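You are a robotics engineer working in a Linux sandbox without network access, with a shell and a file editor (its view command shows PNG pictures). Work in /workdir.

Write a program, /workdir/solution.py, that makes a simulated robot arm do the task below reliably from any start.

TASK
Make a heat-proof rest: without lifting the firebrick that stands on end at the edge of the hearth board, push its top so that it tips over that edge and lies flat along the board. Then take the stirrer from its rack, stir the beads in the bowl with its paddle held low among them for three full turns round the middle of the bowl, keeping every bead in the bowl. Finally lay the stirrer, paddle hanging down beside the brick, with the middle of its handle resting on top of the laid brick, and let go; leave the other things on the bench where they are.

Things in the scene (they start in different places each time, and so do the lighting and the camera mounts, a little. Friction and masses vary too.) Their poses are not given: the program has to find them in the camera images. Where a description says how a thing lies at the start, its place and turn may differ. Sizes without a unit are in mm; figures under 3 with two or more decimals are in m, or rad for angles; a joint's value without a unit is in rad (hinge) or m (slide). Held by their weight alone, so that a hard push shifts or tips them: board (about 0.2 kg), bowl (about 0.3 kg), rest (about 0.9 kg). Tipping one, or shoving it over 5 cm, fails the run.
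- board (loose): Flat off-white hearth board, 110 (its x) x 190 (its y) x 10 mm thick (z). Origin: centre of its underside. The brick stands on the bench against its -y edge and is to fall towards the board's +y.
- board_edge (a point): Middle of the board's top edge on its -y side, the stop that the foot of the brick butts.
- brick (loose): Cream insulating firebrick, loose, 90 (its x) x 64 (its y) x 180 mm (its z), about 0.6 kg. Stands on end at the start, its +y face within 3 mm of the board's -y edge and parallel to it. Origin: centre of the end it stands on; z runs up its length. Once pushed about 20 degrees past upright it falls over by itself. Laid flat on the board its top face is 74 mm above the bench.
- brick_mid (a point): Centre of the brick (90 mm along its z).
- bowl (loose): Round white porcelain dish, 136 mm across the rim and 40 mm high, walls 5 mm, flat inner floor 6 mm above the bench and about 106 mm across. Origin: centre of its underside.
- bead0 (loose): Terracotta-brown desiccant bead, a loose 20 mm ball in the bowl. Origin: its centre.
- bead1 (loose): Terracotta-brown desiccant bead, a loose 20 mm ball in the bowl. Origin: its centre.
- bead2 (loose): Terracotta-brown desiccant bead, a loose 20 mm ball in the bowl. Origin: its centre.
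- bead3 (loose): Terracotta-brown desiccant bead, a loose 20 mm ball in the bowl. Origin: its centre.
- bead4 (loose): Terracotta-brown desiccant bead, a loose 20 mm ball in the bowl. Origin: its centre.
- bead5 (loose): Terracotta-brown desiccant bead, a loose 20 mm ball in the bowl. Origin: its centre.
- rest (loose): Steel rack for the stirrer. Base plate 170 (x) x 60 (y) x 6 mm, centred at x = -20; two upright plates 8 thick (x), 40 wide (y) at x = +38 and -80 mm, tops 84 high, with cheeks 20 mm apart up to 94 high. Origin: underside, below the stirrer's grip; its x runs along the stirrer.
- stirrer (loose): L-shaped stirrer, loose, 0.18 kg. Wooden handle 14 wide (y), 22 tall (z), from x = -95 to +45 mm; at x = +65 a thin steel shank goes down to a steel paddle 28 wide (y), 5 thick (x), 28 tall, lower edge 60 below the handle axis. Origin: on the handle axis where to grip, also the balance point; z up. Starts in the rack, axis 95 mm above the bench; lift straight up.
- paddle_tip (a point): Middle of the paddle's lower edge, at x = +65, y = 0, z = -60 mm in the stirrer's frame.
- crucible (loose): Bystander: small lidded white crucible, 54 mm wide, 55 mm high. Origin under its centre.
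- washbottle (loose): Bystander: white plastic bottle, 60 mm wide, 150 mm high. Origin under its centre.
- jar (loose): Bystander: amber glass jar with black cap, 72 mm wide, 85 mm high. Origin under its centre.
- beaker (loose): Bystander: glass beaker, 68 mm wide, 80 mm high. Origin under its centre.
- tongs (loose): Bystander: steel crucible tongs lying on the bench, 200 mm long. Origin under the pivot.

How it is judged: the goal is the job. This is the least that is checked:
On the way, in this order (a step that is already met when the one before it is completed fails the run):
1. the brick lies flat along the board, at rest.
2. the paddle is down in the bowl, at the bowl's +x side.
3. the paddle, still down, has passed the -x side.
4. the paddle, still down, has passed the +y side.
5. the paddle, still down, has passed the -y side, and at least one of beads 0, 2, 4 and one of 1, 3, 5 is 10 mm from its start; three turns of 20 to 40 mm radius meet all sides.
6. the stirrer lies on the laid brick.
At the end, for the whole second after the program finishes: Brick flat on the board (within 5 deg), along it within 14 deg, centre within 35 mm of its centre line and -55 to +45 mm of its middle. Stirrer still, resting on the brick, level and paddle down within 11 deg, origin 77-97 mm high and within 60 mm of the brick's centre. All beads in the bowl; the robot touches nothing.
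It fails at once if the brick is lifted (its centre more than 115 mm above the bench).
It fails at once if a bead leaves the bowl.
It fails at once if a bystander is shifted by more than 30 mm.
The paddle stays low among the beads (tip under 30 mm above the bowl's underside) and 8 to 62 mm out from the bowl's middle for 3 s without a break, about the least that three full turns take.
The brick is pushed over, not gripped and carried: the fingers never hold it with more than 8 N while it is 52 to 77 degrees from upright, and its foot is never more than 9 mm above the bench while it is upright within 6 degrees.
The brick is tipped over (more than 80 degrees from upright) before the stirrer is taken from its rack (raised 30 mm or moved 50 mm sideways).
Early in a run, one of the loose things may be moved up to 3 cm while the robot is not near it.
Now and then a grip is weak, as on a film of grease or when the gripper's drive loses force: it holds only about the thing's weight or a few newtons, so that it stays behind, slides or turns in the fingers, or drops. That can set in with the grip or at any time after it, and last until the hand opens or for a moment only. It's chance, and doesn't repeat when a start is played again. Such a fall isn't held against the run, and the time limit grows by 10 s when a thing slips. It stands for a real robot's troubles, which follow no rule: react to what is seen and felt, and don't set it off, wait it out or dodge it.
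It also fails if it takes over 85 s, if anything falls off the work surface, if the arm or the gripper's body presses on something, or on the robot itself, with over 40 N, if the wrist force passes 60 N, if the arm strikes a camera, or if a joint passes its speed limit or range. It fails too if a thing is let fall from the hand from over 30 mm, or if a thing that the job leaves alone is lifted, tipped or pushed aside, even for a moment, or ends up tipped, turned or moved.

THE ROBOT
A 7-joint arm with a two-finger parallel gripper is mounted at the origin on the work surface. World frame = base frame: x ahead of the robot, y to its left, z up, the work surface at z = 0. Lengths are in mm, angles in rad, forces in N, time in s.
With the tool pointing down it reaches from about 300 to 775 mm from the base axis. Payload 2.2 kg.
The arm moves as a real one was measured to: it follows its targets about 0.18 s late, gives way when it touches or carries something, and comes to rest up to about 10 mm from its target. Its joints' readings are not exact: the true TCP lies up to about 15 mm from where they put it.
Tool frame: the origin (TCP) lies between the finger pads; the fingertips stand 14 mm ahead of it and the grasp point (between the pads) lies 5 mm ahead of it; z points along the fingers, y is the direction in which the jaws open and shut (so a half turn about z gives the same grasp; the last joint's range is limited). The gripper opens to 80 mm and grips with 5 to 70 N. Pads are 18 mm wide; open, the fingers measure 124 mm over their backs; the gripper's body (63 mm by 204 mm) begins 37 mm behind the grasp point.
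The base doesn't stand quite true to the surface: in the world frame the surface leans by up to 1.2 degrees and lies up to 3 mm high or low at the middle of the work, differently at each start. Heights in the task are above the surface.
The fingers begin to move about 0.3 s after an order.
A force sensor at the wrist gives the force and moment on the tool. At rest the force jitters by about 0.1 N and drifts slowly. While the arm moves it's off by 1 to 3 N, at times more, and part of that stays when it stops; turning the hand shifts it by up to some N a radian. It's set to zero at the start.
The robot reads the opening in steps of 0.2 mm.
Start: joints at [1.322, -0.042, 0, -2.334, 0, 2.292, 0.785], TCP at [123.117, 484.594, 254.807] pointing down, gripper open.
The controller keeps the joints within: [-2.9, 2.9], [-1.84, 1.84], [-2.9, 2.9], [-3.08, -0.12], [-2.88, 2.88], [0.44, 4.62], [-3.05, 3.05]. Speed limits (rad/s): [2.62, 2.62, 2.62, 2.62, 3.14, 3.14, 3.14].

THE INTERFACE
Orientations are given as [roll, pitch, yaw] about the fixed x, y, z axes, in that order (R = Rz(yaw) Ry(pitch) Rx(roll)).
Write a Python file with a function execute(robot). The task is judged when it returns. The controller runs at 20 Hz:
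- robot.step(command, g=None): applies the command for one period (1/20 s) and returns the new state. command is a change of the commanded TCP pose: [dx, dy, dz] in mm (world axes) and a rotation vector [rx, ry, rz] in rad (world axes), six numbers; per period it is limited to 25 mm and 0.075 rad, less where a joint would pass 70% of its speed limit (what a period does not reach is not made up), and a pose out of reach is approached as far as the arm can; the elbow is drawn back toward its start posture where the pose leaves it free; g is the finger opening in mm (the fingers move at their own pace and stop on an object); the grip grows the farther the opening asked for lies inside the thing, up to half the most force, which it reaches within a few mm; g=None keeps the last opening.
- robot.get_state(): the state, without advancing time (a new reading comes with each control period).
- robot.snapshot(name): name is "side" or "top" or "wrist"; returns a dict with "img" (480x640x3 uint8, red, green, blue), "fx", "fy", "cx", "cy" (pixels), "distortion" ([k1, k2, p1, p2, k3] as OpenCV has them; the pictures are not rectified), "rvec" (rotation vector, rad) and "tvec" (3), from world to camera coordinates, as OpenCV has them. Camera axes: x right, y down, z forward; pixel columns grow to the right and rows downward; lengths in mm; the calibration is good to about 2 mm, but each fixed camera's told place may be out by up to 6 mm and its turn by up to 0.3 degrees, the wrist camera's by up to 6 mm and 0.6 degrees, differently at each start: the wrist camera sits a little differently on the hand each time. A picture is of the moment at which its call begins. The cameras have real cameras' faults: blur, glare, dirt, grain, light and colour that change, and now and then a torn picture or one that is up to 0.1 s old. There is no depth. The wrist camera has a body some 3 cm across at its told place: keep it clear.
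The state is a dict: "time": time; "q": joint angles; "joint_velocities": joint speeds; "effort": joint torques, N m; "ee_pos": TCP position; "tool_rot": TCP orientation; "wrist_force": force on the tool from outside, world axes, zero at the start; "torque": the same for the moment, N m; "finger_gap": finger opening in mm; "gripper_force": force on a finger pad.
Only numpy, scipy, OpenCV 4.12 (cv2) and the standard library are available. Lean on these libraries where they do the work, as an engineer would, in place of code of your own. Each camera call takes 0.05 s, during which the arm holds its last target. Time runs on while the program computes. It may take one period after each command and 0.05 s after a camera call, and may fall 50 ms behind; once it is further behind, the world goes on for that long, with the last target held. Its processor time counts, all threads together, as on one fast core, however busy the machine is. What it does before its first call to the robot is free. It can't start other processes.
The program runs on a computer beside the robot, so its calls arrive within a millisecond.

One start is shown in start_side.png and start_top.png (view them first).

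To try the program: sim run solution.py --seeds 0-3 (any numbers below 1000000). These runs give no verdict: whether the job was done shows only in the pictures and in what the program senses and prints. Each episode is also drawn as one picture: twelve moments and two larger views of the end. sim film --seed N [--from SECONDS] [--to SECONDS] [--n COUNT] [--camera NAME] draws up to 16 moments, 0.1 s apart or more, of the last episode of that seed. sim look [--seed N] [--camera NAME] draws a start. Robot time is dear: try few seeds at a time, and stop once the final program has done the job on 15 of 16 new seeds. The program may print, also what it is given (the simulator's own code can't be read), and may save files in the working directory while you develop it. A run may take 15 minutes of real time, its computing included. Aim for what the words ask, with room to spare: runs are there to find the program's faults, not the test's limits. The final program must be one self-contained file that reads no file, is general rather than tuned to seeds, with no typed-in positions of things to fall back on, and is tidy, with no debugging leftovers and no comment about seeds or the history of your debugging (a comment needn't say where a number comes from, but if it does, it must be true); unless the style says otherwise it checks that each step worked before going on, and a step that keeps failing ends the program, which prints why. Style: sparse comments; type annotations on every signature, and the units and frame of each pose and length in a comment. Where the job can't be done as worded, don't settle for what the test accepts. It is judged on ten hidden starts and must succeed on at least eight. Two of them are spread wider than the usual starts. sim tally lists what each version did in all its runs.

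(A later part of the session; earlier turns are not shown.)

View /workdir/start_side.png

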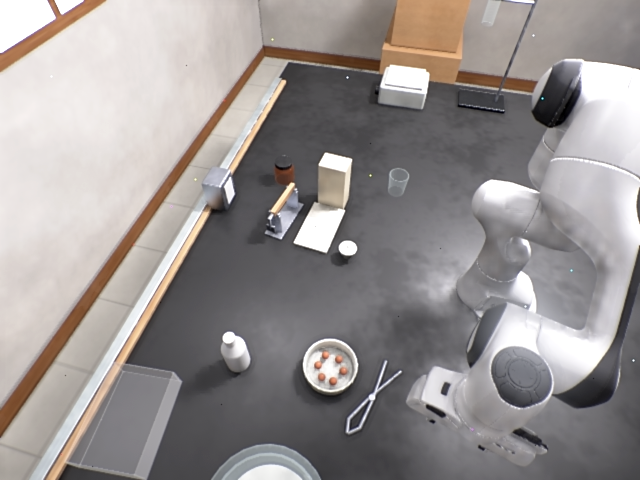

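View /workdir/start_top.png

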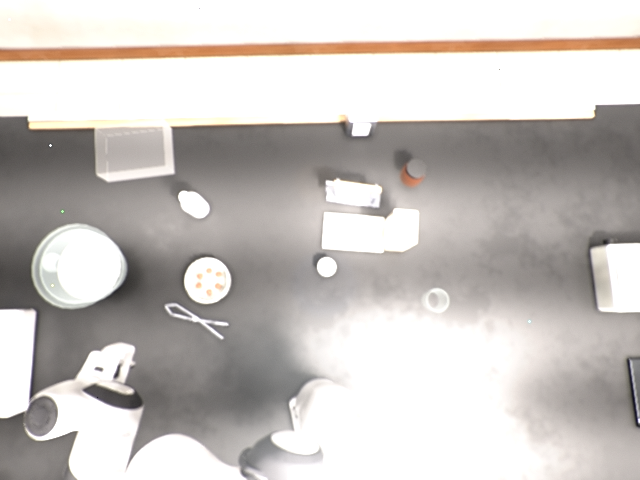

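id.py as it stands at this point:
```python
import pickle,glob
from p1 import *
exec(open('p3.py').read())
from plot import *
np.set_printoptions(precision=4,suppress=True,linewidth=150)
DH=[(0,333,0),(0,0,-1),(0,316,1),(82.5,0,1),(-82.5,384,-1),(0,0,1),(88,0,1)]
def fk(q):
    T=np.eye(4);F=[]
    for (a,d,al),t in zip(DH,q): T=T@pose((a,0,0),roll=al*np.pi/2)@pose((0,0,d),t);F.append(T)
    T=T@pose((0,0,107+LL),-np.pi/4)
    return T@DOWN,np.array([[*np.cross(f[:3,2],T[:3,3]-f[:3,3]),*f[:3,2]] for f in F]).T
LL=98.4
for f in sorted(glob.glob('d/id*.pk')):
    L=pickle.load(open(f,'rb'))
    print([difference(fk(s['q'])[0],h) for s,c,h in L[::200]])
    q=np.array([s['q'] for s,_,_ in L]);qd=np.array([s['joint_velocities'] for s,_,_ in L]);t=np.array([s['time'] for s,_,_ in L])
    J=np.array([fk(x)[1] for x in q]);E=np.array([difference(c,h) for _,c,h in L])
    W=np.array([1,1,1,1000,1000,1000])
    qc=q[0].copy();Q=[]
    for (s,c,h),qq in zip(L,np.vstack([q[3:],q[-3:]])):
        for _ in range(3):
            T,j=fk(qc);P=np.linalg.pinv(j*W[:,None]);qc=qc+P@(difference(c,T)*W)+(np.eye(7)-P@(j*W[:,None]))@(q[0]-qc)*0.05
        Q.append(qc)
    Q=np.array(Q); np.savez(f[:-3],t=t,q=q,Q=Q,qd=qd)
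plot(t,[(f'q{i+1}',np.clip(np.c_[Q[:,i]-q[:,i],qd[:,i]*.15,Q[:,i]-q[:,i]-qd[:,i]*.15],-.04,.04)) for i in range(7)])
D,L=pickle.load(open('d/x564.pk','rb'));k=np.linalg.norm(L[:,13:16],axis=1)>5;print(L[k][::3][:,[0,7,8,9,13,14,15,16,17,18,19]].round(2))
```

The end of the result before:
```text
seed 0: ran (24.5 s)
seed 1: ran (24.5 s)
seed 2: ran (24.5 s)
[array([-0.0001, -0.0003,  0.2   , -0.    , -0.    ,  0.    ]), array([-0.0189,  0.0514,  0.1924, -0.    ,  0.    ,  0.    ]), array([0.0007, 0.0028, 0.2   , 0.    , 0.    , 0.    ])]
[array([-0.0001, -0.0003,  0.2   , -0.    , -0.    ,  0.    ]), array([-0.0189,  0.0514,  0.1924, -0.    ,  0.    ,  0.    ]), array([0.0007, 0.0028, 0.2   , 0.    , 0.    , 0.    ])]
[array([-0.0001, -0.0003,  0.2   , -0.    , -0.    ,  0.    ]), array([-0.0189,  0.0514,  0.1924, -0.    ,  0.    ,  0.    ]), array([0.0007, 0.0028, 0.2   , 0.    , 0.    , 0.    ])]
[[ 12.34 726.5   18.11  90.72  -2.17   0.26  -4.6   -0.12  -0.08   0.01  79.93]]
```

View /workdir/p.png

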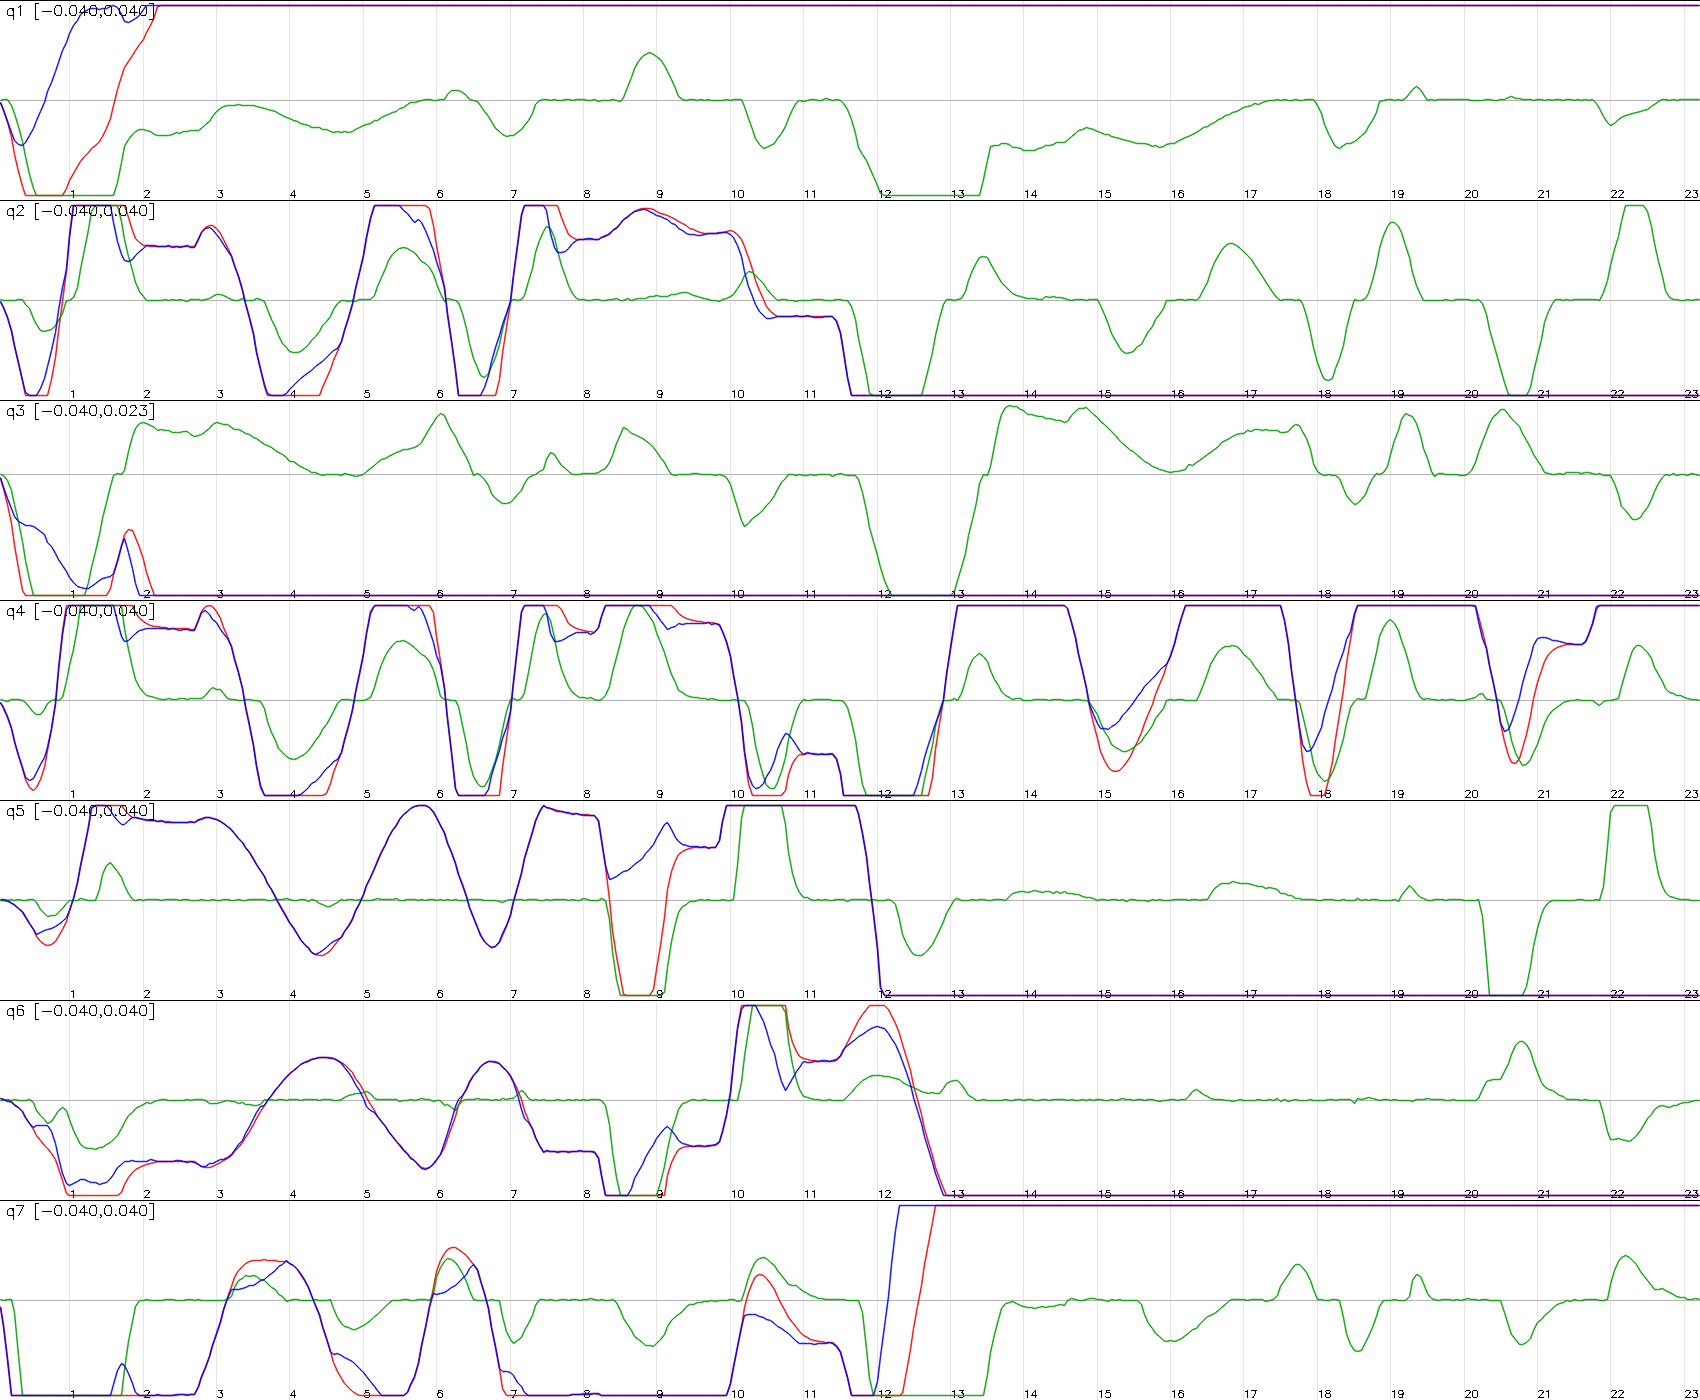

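```bash
cd /workdir; ls -la d/id* ; cat > id2.py <<'E'
src=open('id.py').read(); exec(src[:src.index("for f in sorted")])
for f in sorted(glob.glob('d/id*.pk')):
    L=pickle.load(open(f,'rb'))
    print(f,[difference(fk(s['q'])[0],h)[:3] for s,c,h in L[::200]])
    q=np.array([s['q'] for s,_,_ in L]);qd=np.array([s['joint_velocities'] for s,_,_ in L]);t=np.array([s['time'] for s,_,_ in L])
    qdd=np.gradient(qd,axis=0)/.05
    J=np.array([fk(x)[1] for x in q+qd*.08]);E=np.array([difference(c,h) for _,c,h in L])
    W=np.array([1,1,1,1000,1000,1000])
    dq=np.array([np.linalg.pinv(j*W[:,None])@(e*W) for j,e in zip(J,E)])
    for i in range(7):
        k=np.abs(qd[:,i])>.02
        A=np.c_[np.sign(qd[k,i]),qd[k,i],qdd[k,i],np.ones(k.sum())];c=np.linalg.lstsq(A,dq[k,i],rcond=None)[0];print(i+1,k.sum(),c,(A@c-dq[k,i]).std().round(4))
plot(t,[(f'q{i+1}',np.clip(np.c_[dq[:,i],qd[:,i]*.15,dq[:,i]-qd[:,i]*.15],-.04,.04)) for i in range(7)])
D,L=pickle.load(open('d/x564.pk','rb'));k=np.linalg.norm(L[:,13:16],axis=1)>5;print(L[k][::3][:,[0,7,8,9,13,14,15,16,17,18,19]].round(2)); plog(L,'p2.png')
E
python3 id2.py
```

View /workdir/p.png

View /workdir/p2.png

```text
-rw-r--r-- 1 agent agent  82624 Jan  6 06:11 d/id41612.npz
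-rw-r--r-- 1 agent agent 393266 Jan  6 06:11 d/id41612.pk
-rw-r--r-- 1 agent agent  82624 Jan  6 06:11 d/id41615.npz
-rw-r--r-- 1 agent agent 393266 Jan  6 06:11 d/id41615.pk
-rw-r--r-- 1 agent agent  82624 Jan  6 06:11 d/id41617.npz
-rw-r--r-- 1 agent agent 393266 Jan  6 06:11 d/id41617.pk
d/id41612.pk [array([-0.0001, -0.0003,  0.2   ]), array([-0.0189,  0.0514,  0.1924]), array([0.0007, 0.0028, 0.2   ])]
1 283 [-0.0012  0.1376  0.0222  0.0058] 0.0067
2 233 [ 0.0224  0.2266  0.0243 -0.0031] 0.007
3 307 [-0.0014  0.168  -0.001  -0.0104] 0.0083
4 259 [ 0.026   0.2354  0.0181 -0.0001] 0.0062
5 138 [0.0193 0.1596 0.0087 0.0018] 0.0049
6 143 [ 0.019   0.1885  0.0096 -0.0049] 0.0098
7 235 [ 0.0207  0.1797  0.0084 -0.0054] 0.0059
d/id41615.pk [array([-0.0001, -0.0003,  0.2   ]), array([-0.0189,  0.0514,  0.1924]), array([0.0007, 0.0028, 0.2   ])]
1 285 [-0.0012  0.1378  0.0222  0.0059] 0.0067
2 235 [ 0.0225  0.2261  0.0244 -0.0032] 0.007
3 308 [-0.0017  0.1701 -0.0008 -0.0102] 0.0083
4 259 [ 0.0262  0.2344  0.0181 -0.0003] 0.0062
5 137 [0.0191 0.1601 0.0087 0.0018] 0.0048
6 140 [ 0.0194  0.1869  0.0095 -0.0049] 0.0096
7 237 [ 0.0208  0.1796  0.0085 -0.0055] 0.0059
d/id41617.pk [array([-0.0001, -0.0003,  0.2   ]), array([-0.0189,  0.0514,  0.1924]), array([0.0007, 0.0028, 0.2   ])]
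1 284 [-0.0012  0.1374  0.0224  0.0058] 0.0067
2 234 [ 0.0223  0.2274  0.0242 -0.0031] 0.007
3 306 [-0.0015  0.1688 -0.0013 -0.0104] 0.0083
4 264 [ 0.0261  0.2352  0.0183 -0.0002] 0.0062
5 136 [0.0192 0.16   0.0087 0.0017] 0.0048
6 138 [ 0.0192  0.1878  0.0095 -0.0046] 0.0097
7 234 [ 0.0208  0.1797  0.0085 -0.0054] 0.0058
[[ 12.34 726.5   18.11  90.72  -2.17   0.26  -4.6   -0.12  -0.08   0.01  79.93]]
```

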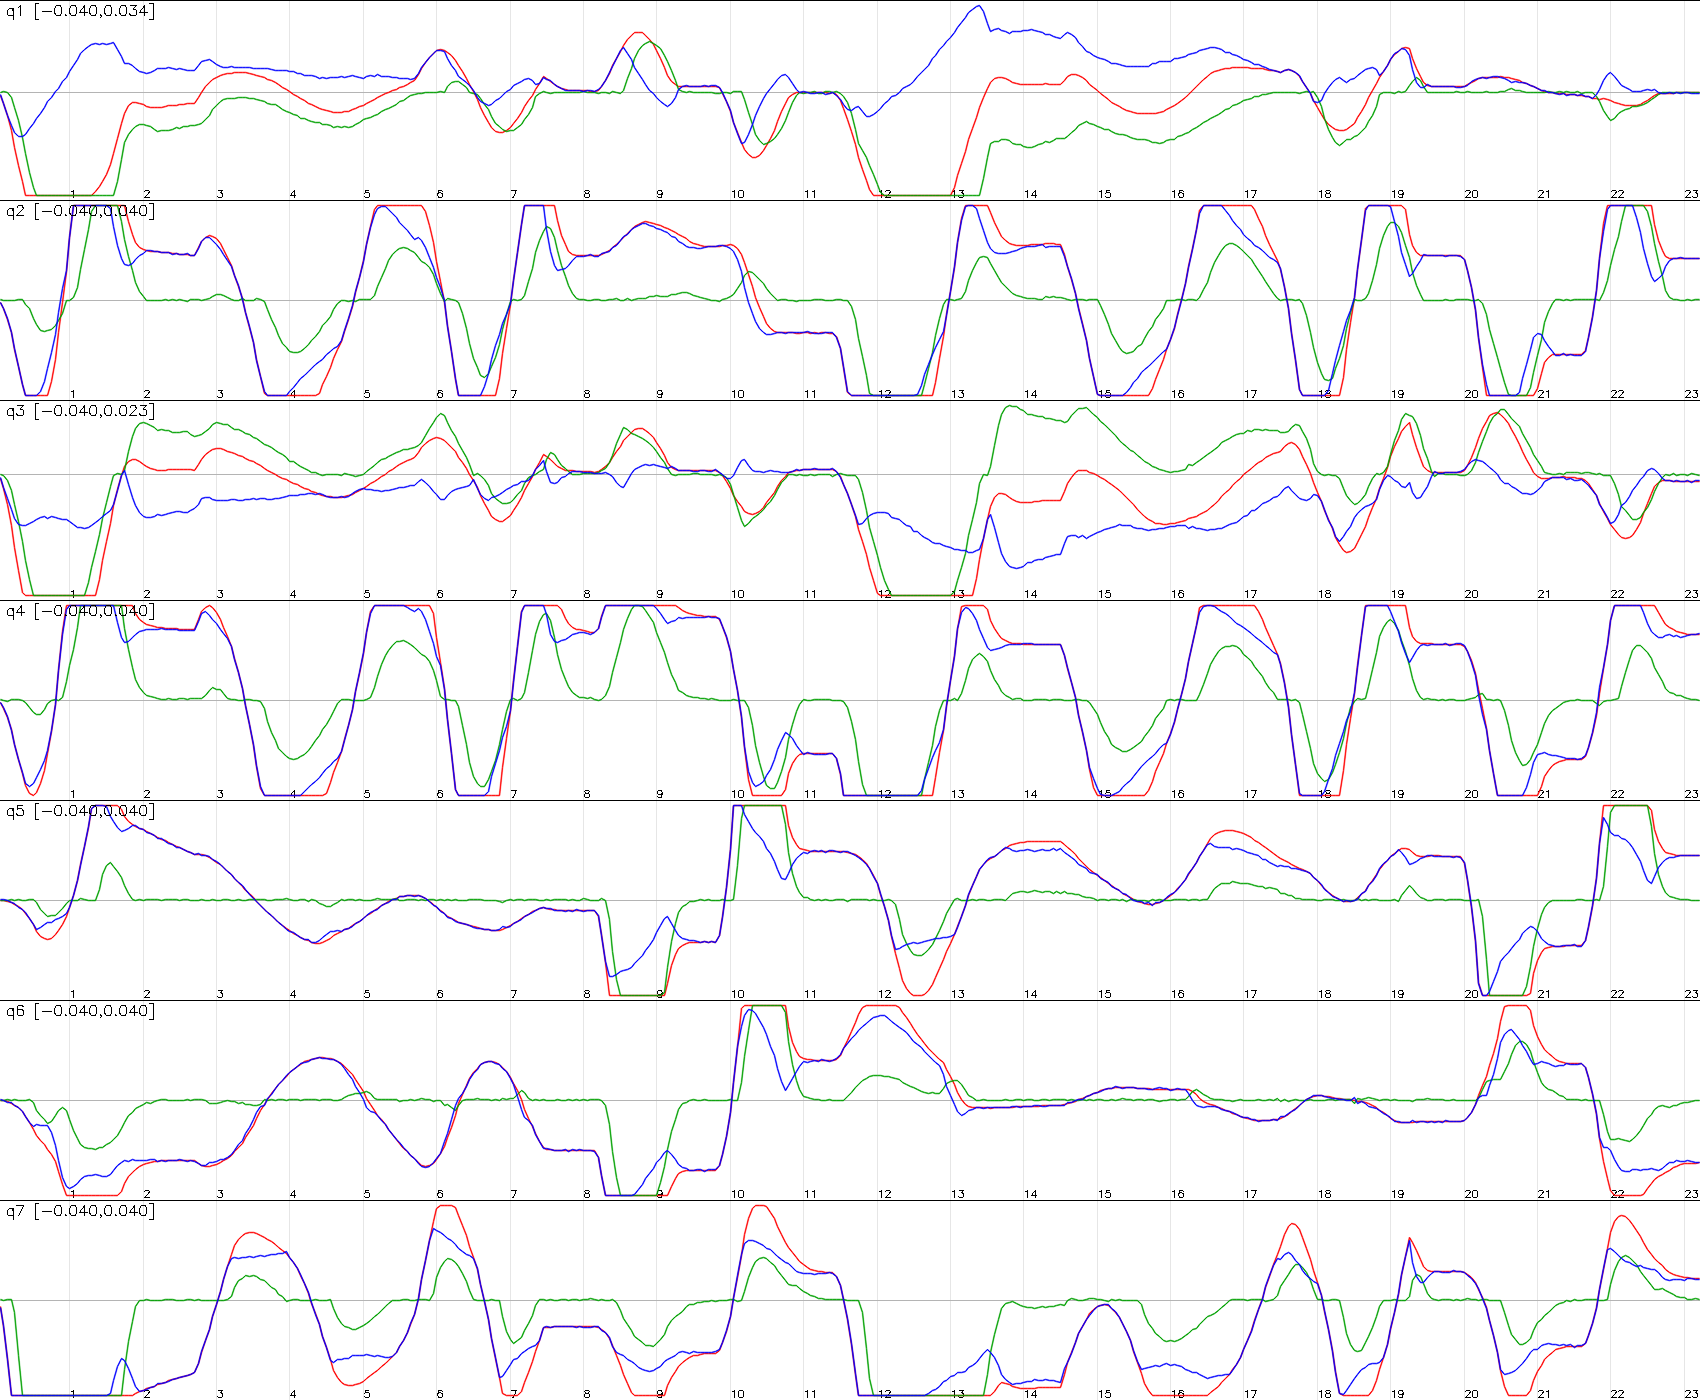

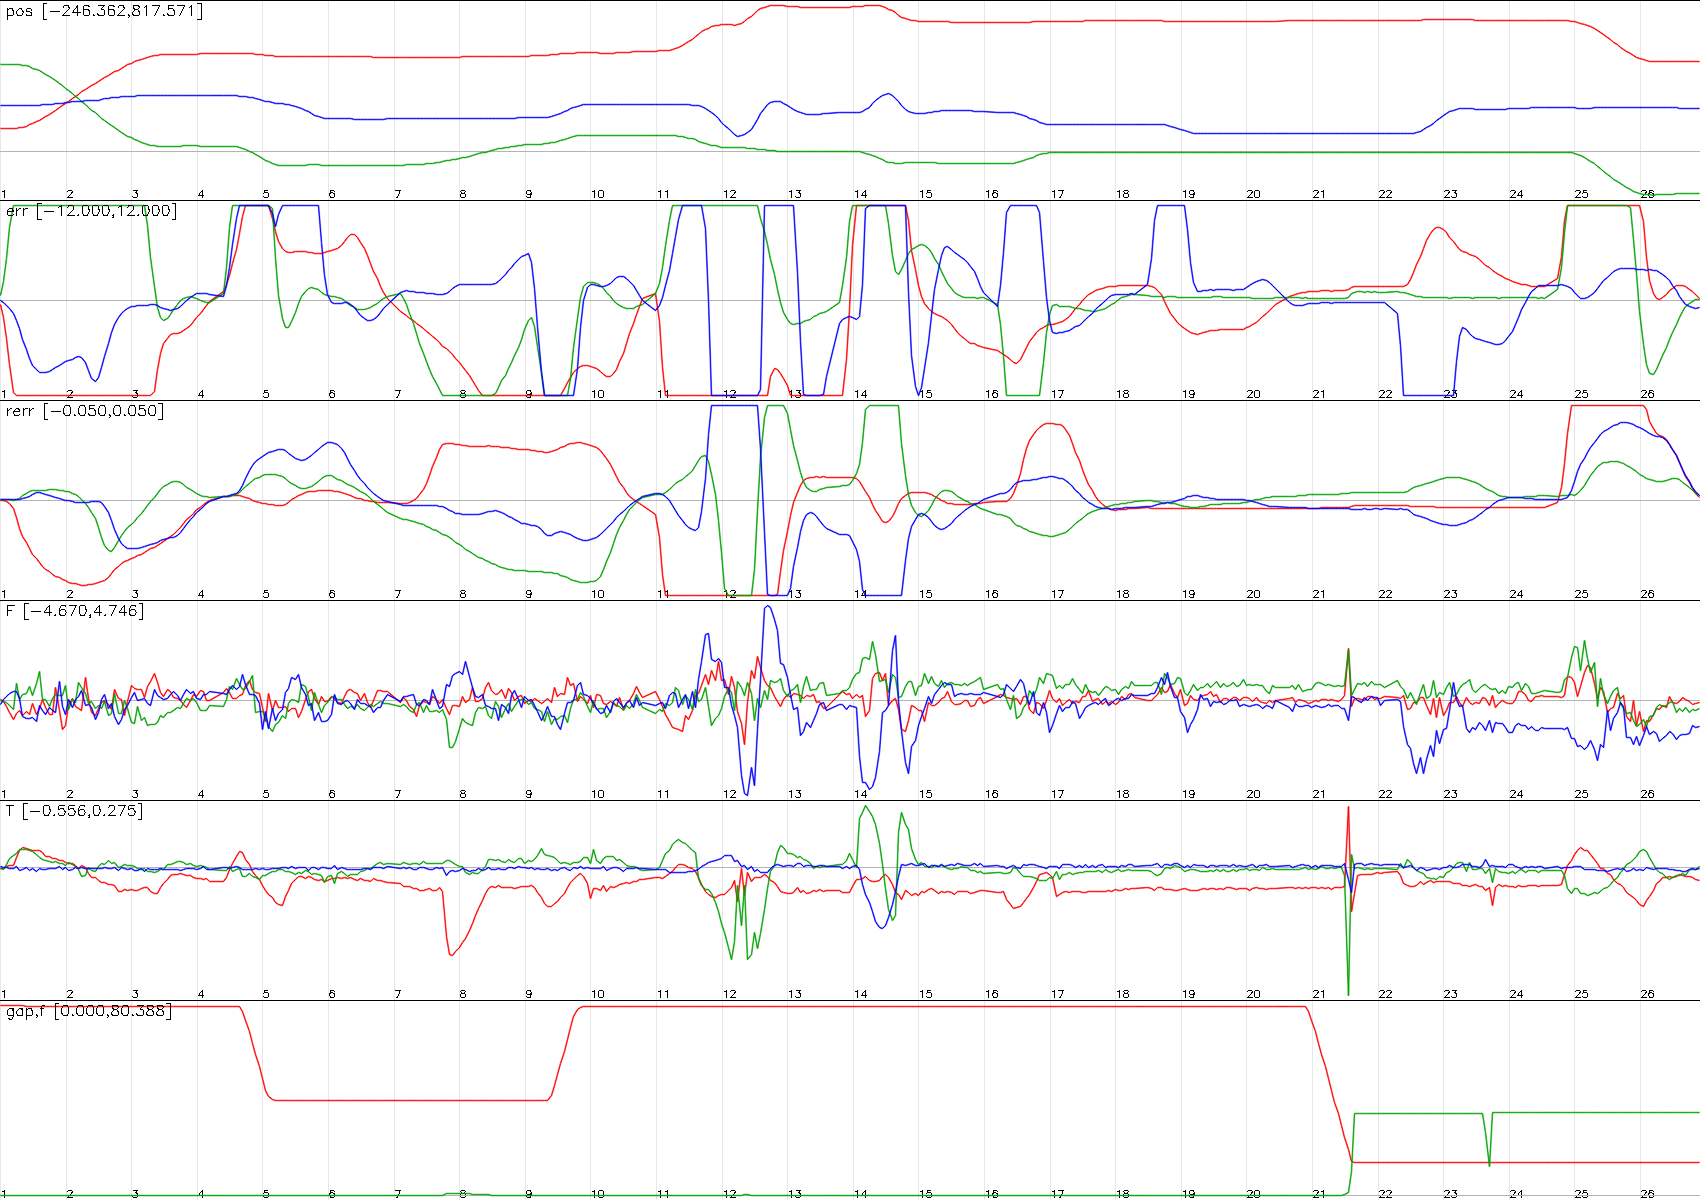

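```bash
cd /workdir; cat > id3.py <<'E'
src=open('id.py').read(); exec(src[:src.index("for f in sorted")])
from scipy.optimize import differential_evolution as de
L=pickle.load(open(sorted(glob.glob('d/id*.pk'))[0],'rb'))
q=np.array([s['q'] for s,_,_ in L]);qd=np.array([s['joint_velocities'] for s,_,_ in L])
J=np.array([fk(x)[1] for x in q+qd*.08]);E=np.array([difference(c,h) for _,c,h in L]);W=np.array([1,1,1,1000,1000,1000])
U=q+np.array([np.linalg.pinv(j*W[:,None])@(e*W) for j,e in zip(J,E)])
def adv(x,v,us,P):
    m,b,d,dl,off=P
    for s in range(5):
        tt=(s+.5)*.01-dl
        u=us[2]+(us[1]-us[2])*np.clip(tt/.05+1,0,1)+(us[0]-us[1])*np.clip(tt/.05,0,1)
        imp=m*v+.01*(u-x-off); v=np.sign(imp)*np.maximum(abs(imp)-.01*d,0)/(m+.01*b); x=x+.01*v
    return x,v
PP=np.tile([.012,.15,.004,.01,0],(7,1))
for i in (1,3,4,5,6):
    def cost(P):
        x=np.full(P.shape[1],q[0,i]);v=0*x;c=0
        for k in range(2,len(q)):
            x,v=adv(x,v,U[[k,k-1,k-2],i],P);c=c+abs(x-q[k,i])
        return c/len(q)
    r=de(cost,[(1e-4,.04),(.03,.3),(0,.05),(0,.05),(-.02,.02)],vectorized=True,updating='deferred',maxiter=50,polish=False);print(i+1,r.x,r.fun);PP[i]=r.x
rng=np.random.default_rng(0)
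def run(G):
    kp,ki,gf,kf,n0,n1,dm,ka=[g[:,None] for g in G]; tot=0;out=[]
    for k0,sc,ms in ((150,1,1),(390,.75,1.3),(150,1.3,.8)):
        j=J[k0];Pi=np.linalg.pinv(j*W[:,None])[:,:3]
        t=np.arange(0,10,.05);a=2*np.pi*np.clip(t-2.5,0,6)/3;s=np.clip(t-.3,0,1);s=s*s*(3-2*s);rr=25*np.clip(t-2.5,0,1)
        R=np.c_[rr*np.cos(a),rr*np.sin(a),-70*s]@Pi.T;V=np.diff(R,axis=0,prepend=R[:1]);A=np.diff(V,axis=0,prepend=V[:1])
        P=(PP*[ms,1,sc,1,0]).T;x=np.zeros((G.shape[1],7));v=x*0;f=x*0;I=x*0;us=[x,x,x];c=[]
        for k in range(6,len(t)):
            e=R[k-N0]-x;c.append(np.linalg.norm((e@j.T)*[1,1,1.5,100,100,100],axis=1))
            f=np.clip(f+gf*V[k-N1]+kf*e,-dm*PP[:,2],dm*PP[:,2]);I=I+ki*e
            u=R[k-N0]+(PP[:,1]+PP[:,3]+n0)*V[k-N1]/.05+ka*PP[:,0]*A[k-N1+1]/.0025+f+I+kp*e;us=[u]+us[:2];x,v=adv(x,v,us,P)
        c=np.array(c);out.append(c.max(0));tot=tot+np.sqrt((c**2).mean(0))
    return np.nan_to_num(tot/3,nan=1e9),out
for N0,N1 in ((3,1),(4,1)):
    r=de(lambda G:run(G)[0],[(0,2),(0,.3),(0,30),(0,3),(0,.1),(0,1),(.5,1.5),(0,1.5)],vectorized=True,updating='deferred',maxiter=50,polish=False)
    print(N0,N1,r.x,run(r.x[:,None]))
E
python3 id3.py
```

```text
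2 [ 0.0155  0.1918  0.0237  0.0496 -0.002 ] 0.003581594829330285
4 [ 0.0066  0.215   0.0239  0.0489 -0.0002] 0.0036735354504610247
5 [0.0027 0.1391 0.0164 0.038  0.0018] 0.003296031964298018
6 [ 0.0007  0.1667  0.0147  0.0486 -0.0097] 0.0050789723301850834
7 [ 0.0017  0.1529  0.0189  0.0369 -0.0057] 0.0046063080620320895
3 1 [ 1.1887  0.1836 29.4743  2.7855  0.0547  0.1467  0.8804  1.2618] (array([1.6962]), [array([3.2022]), array([4.0746]), array([7.6756])])
4 1 [ 1.3983  0.2613 29.4291  2.7525  0.07    0.4352  0.8334  0.2539] (array([1.6607]), [array([3.1124]), array([3.3878]), array([6.9475])])
```

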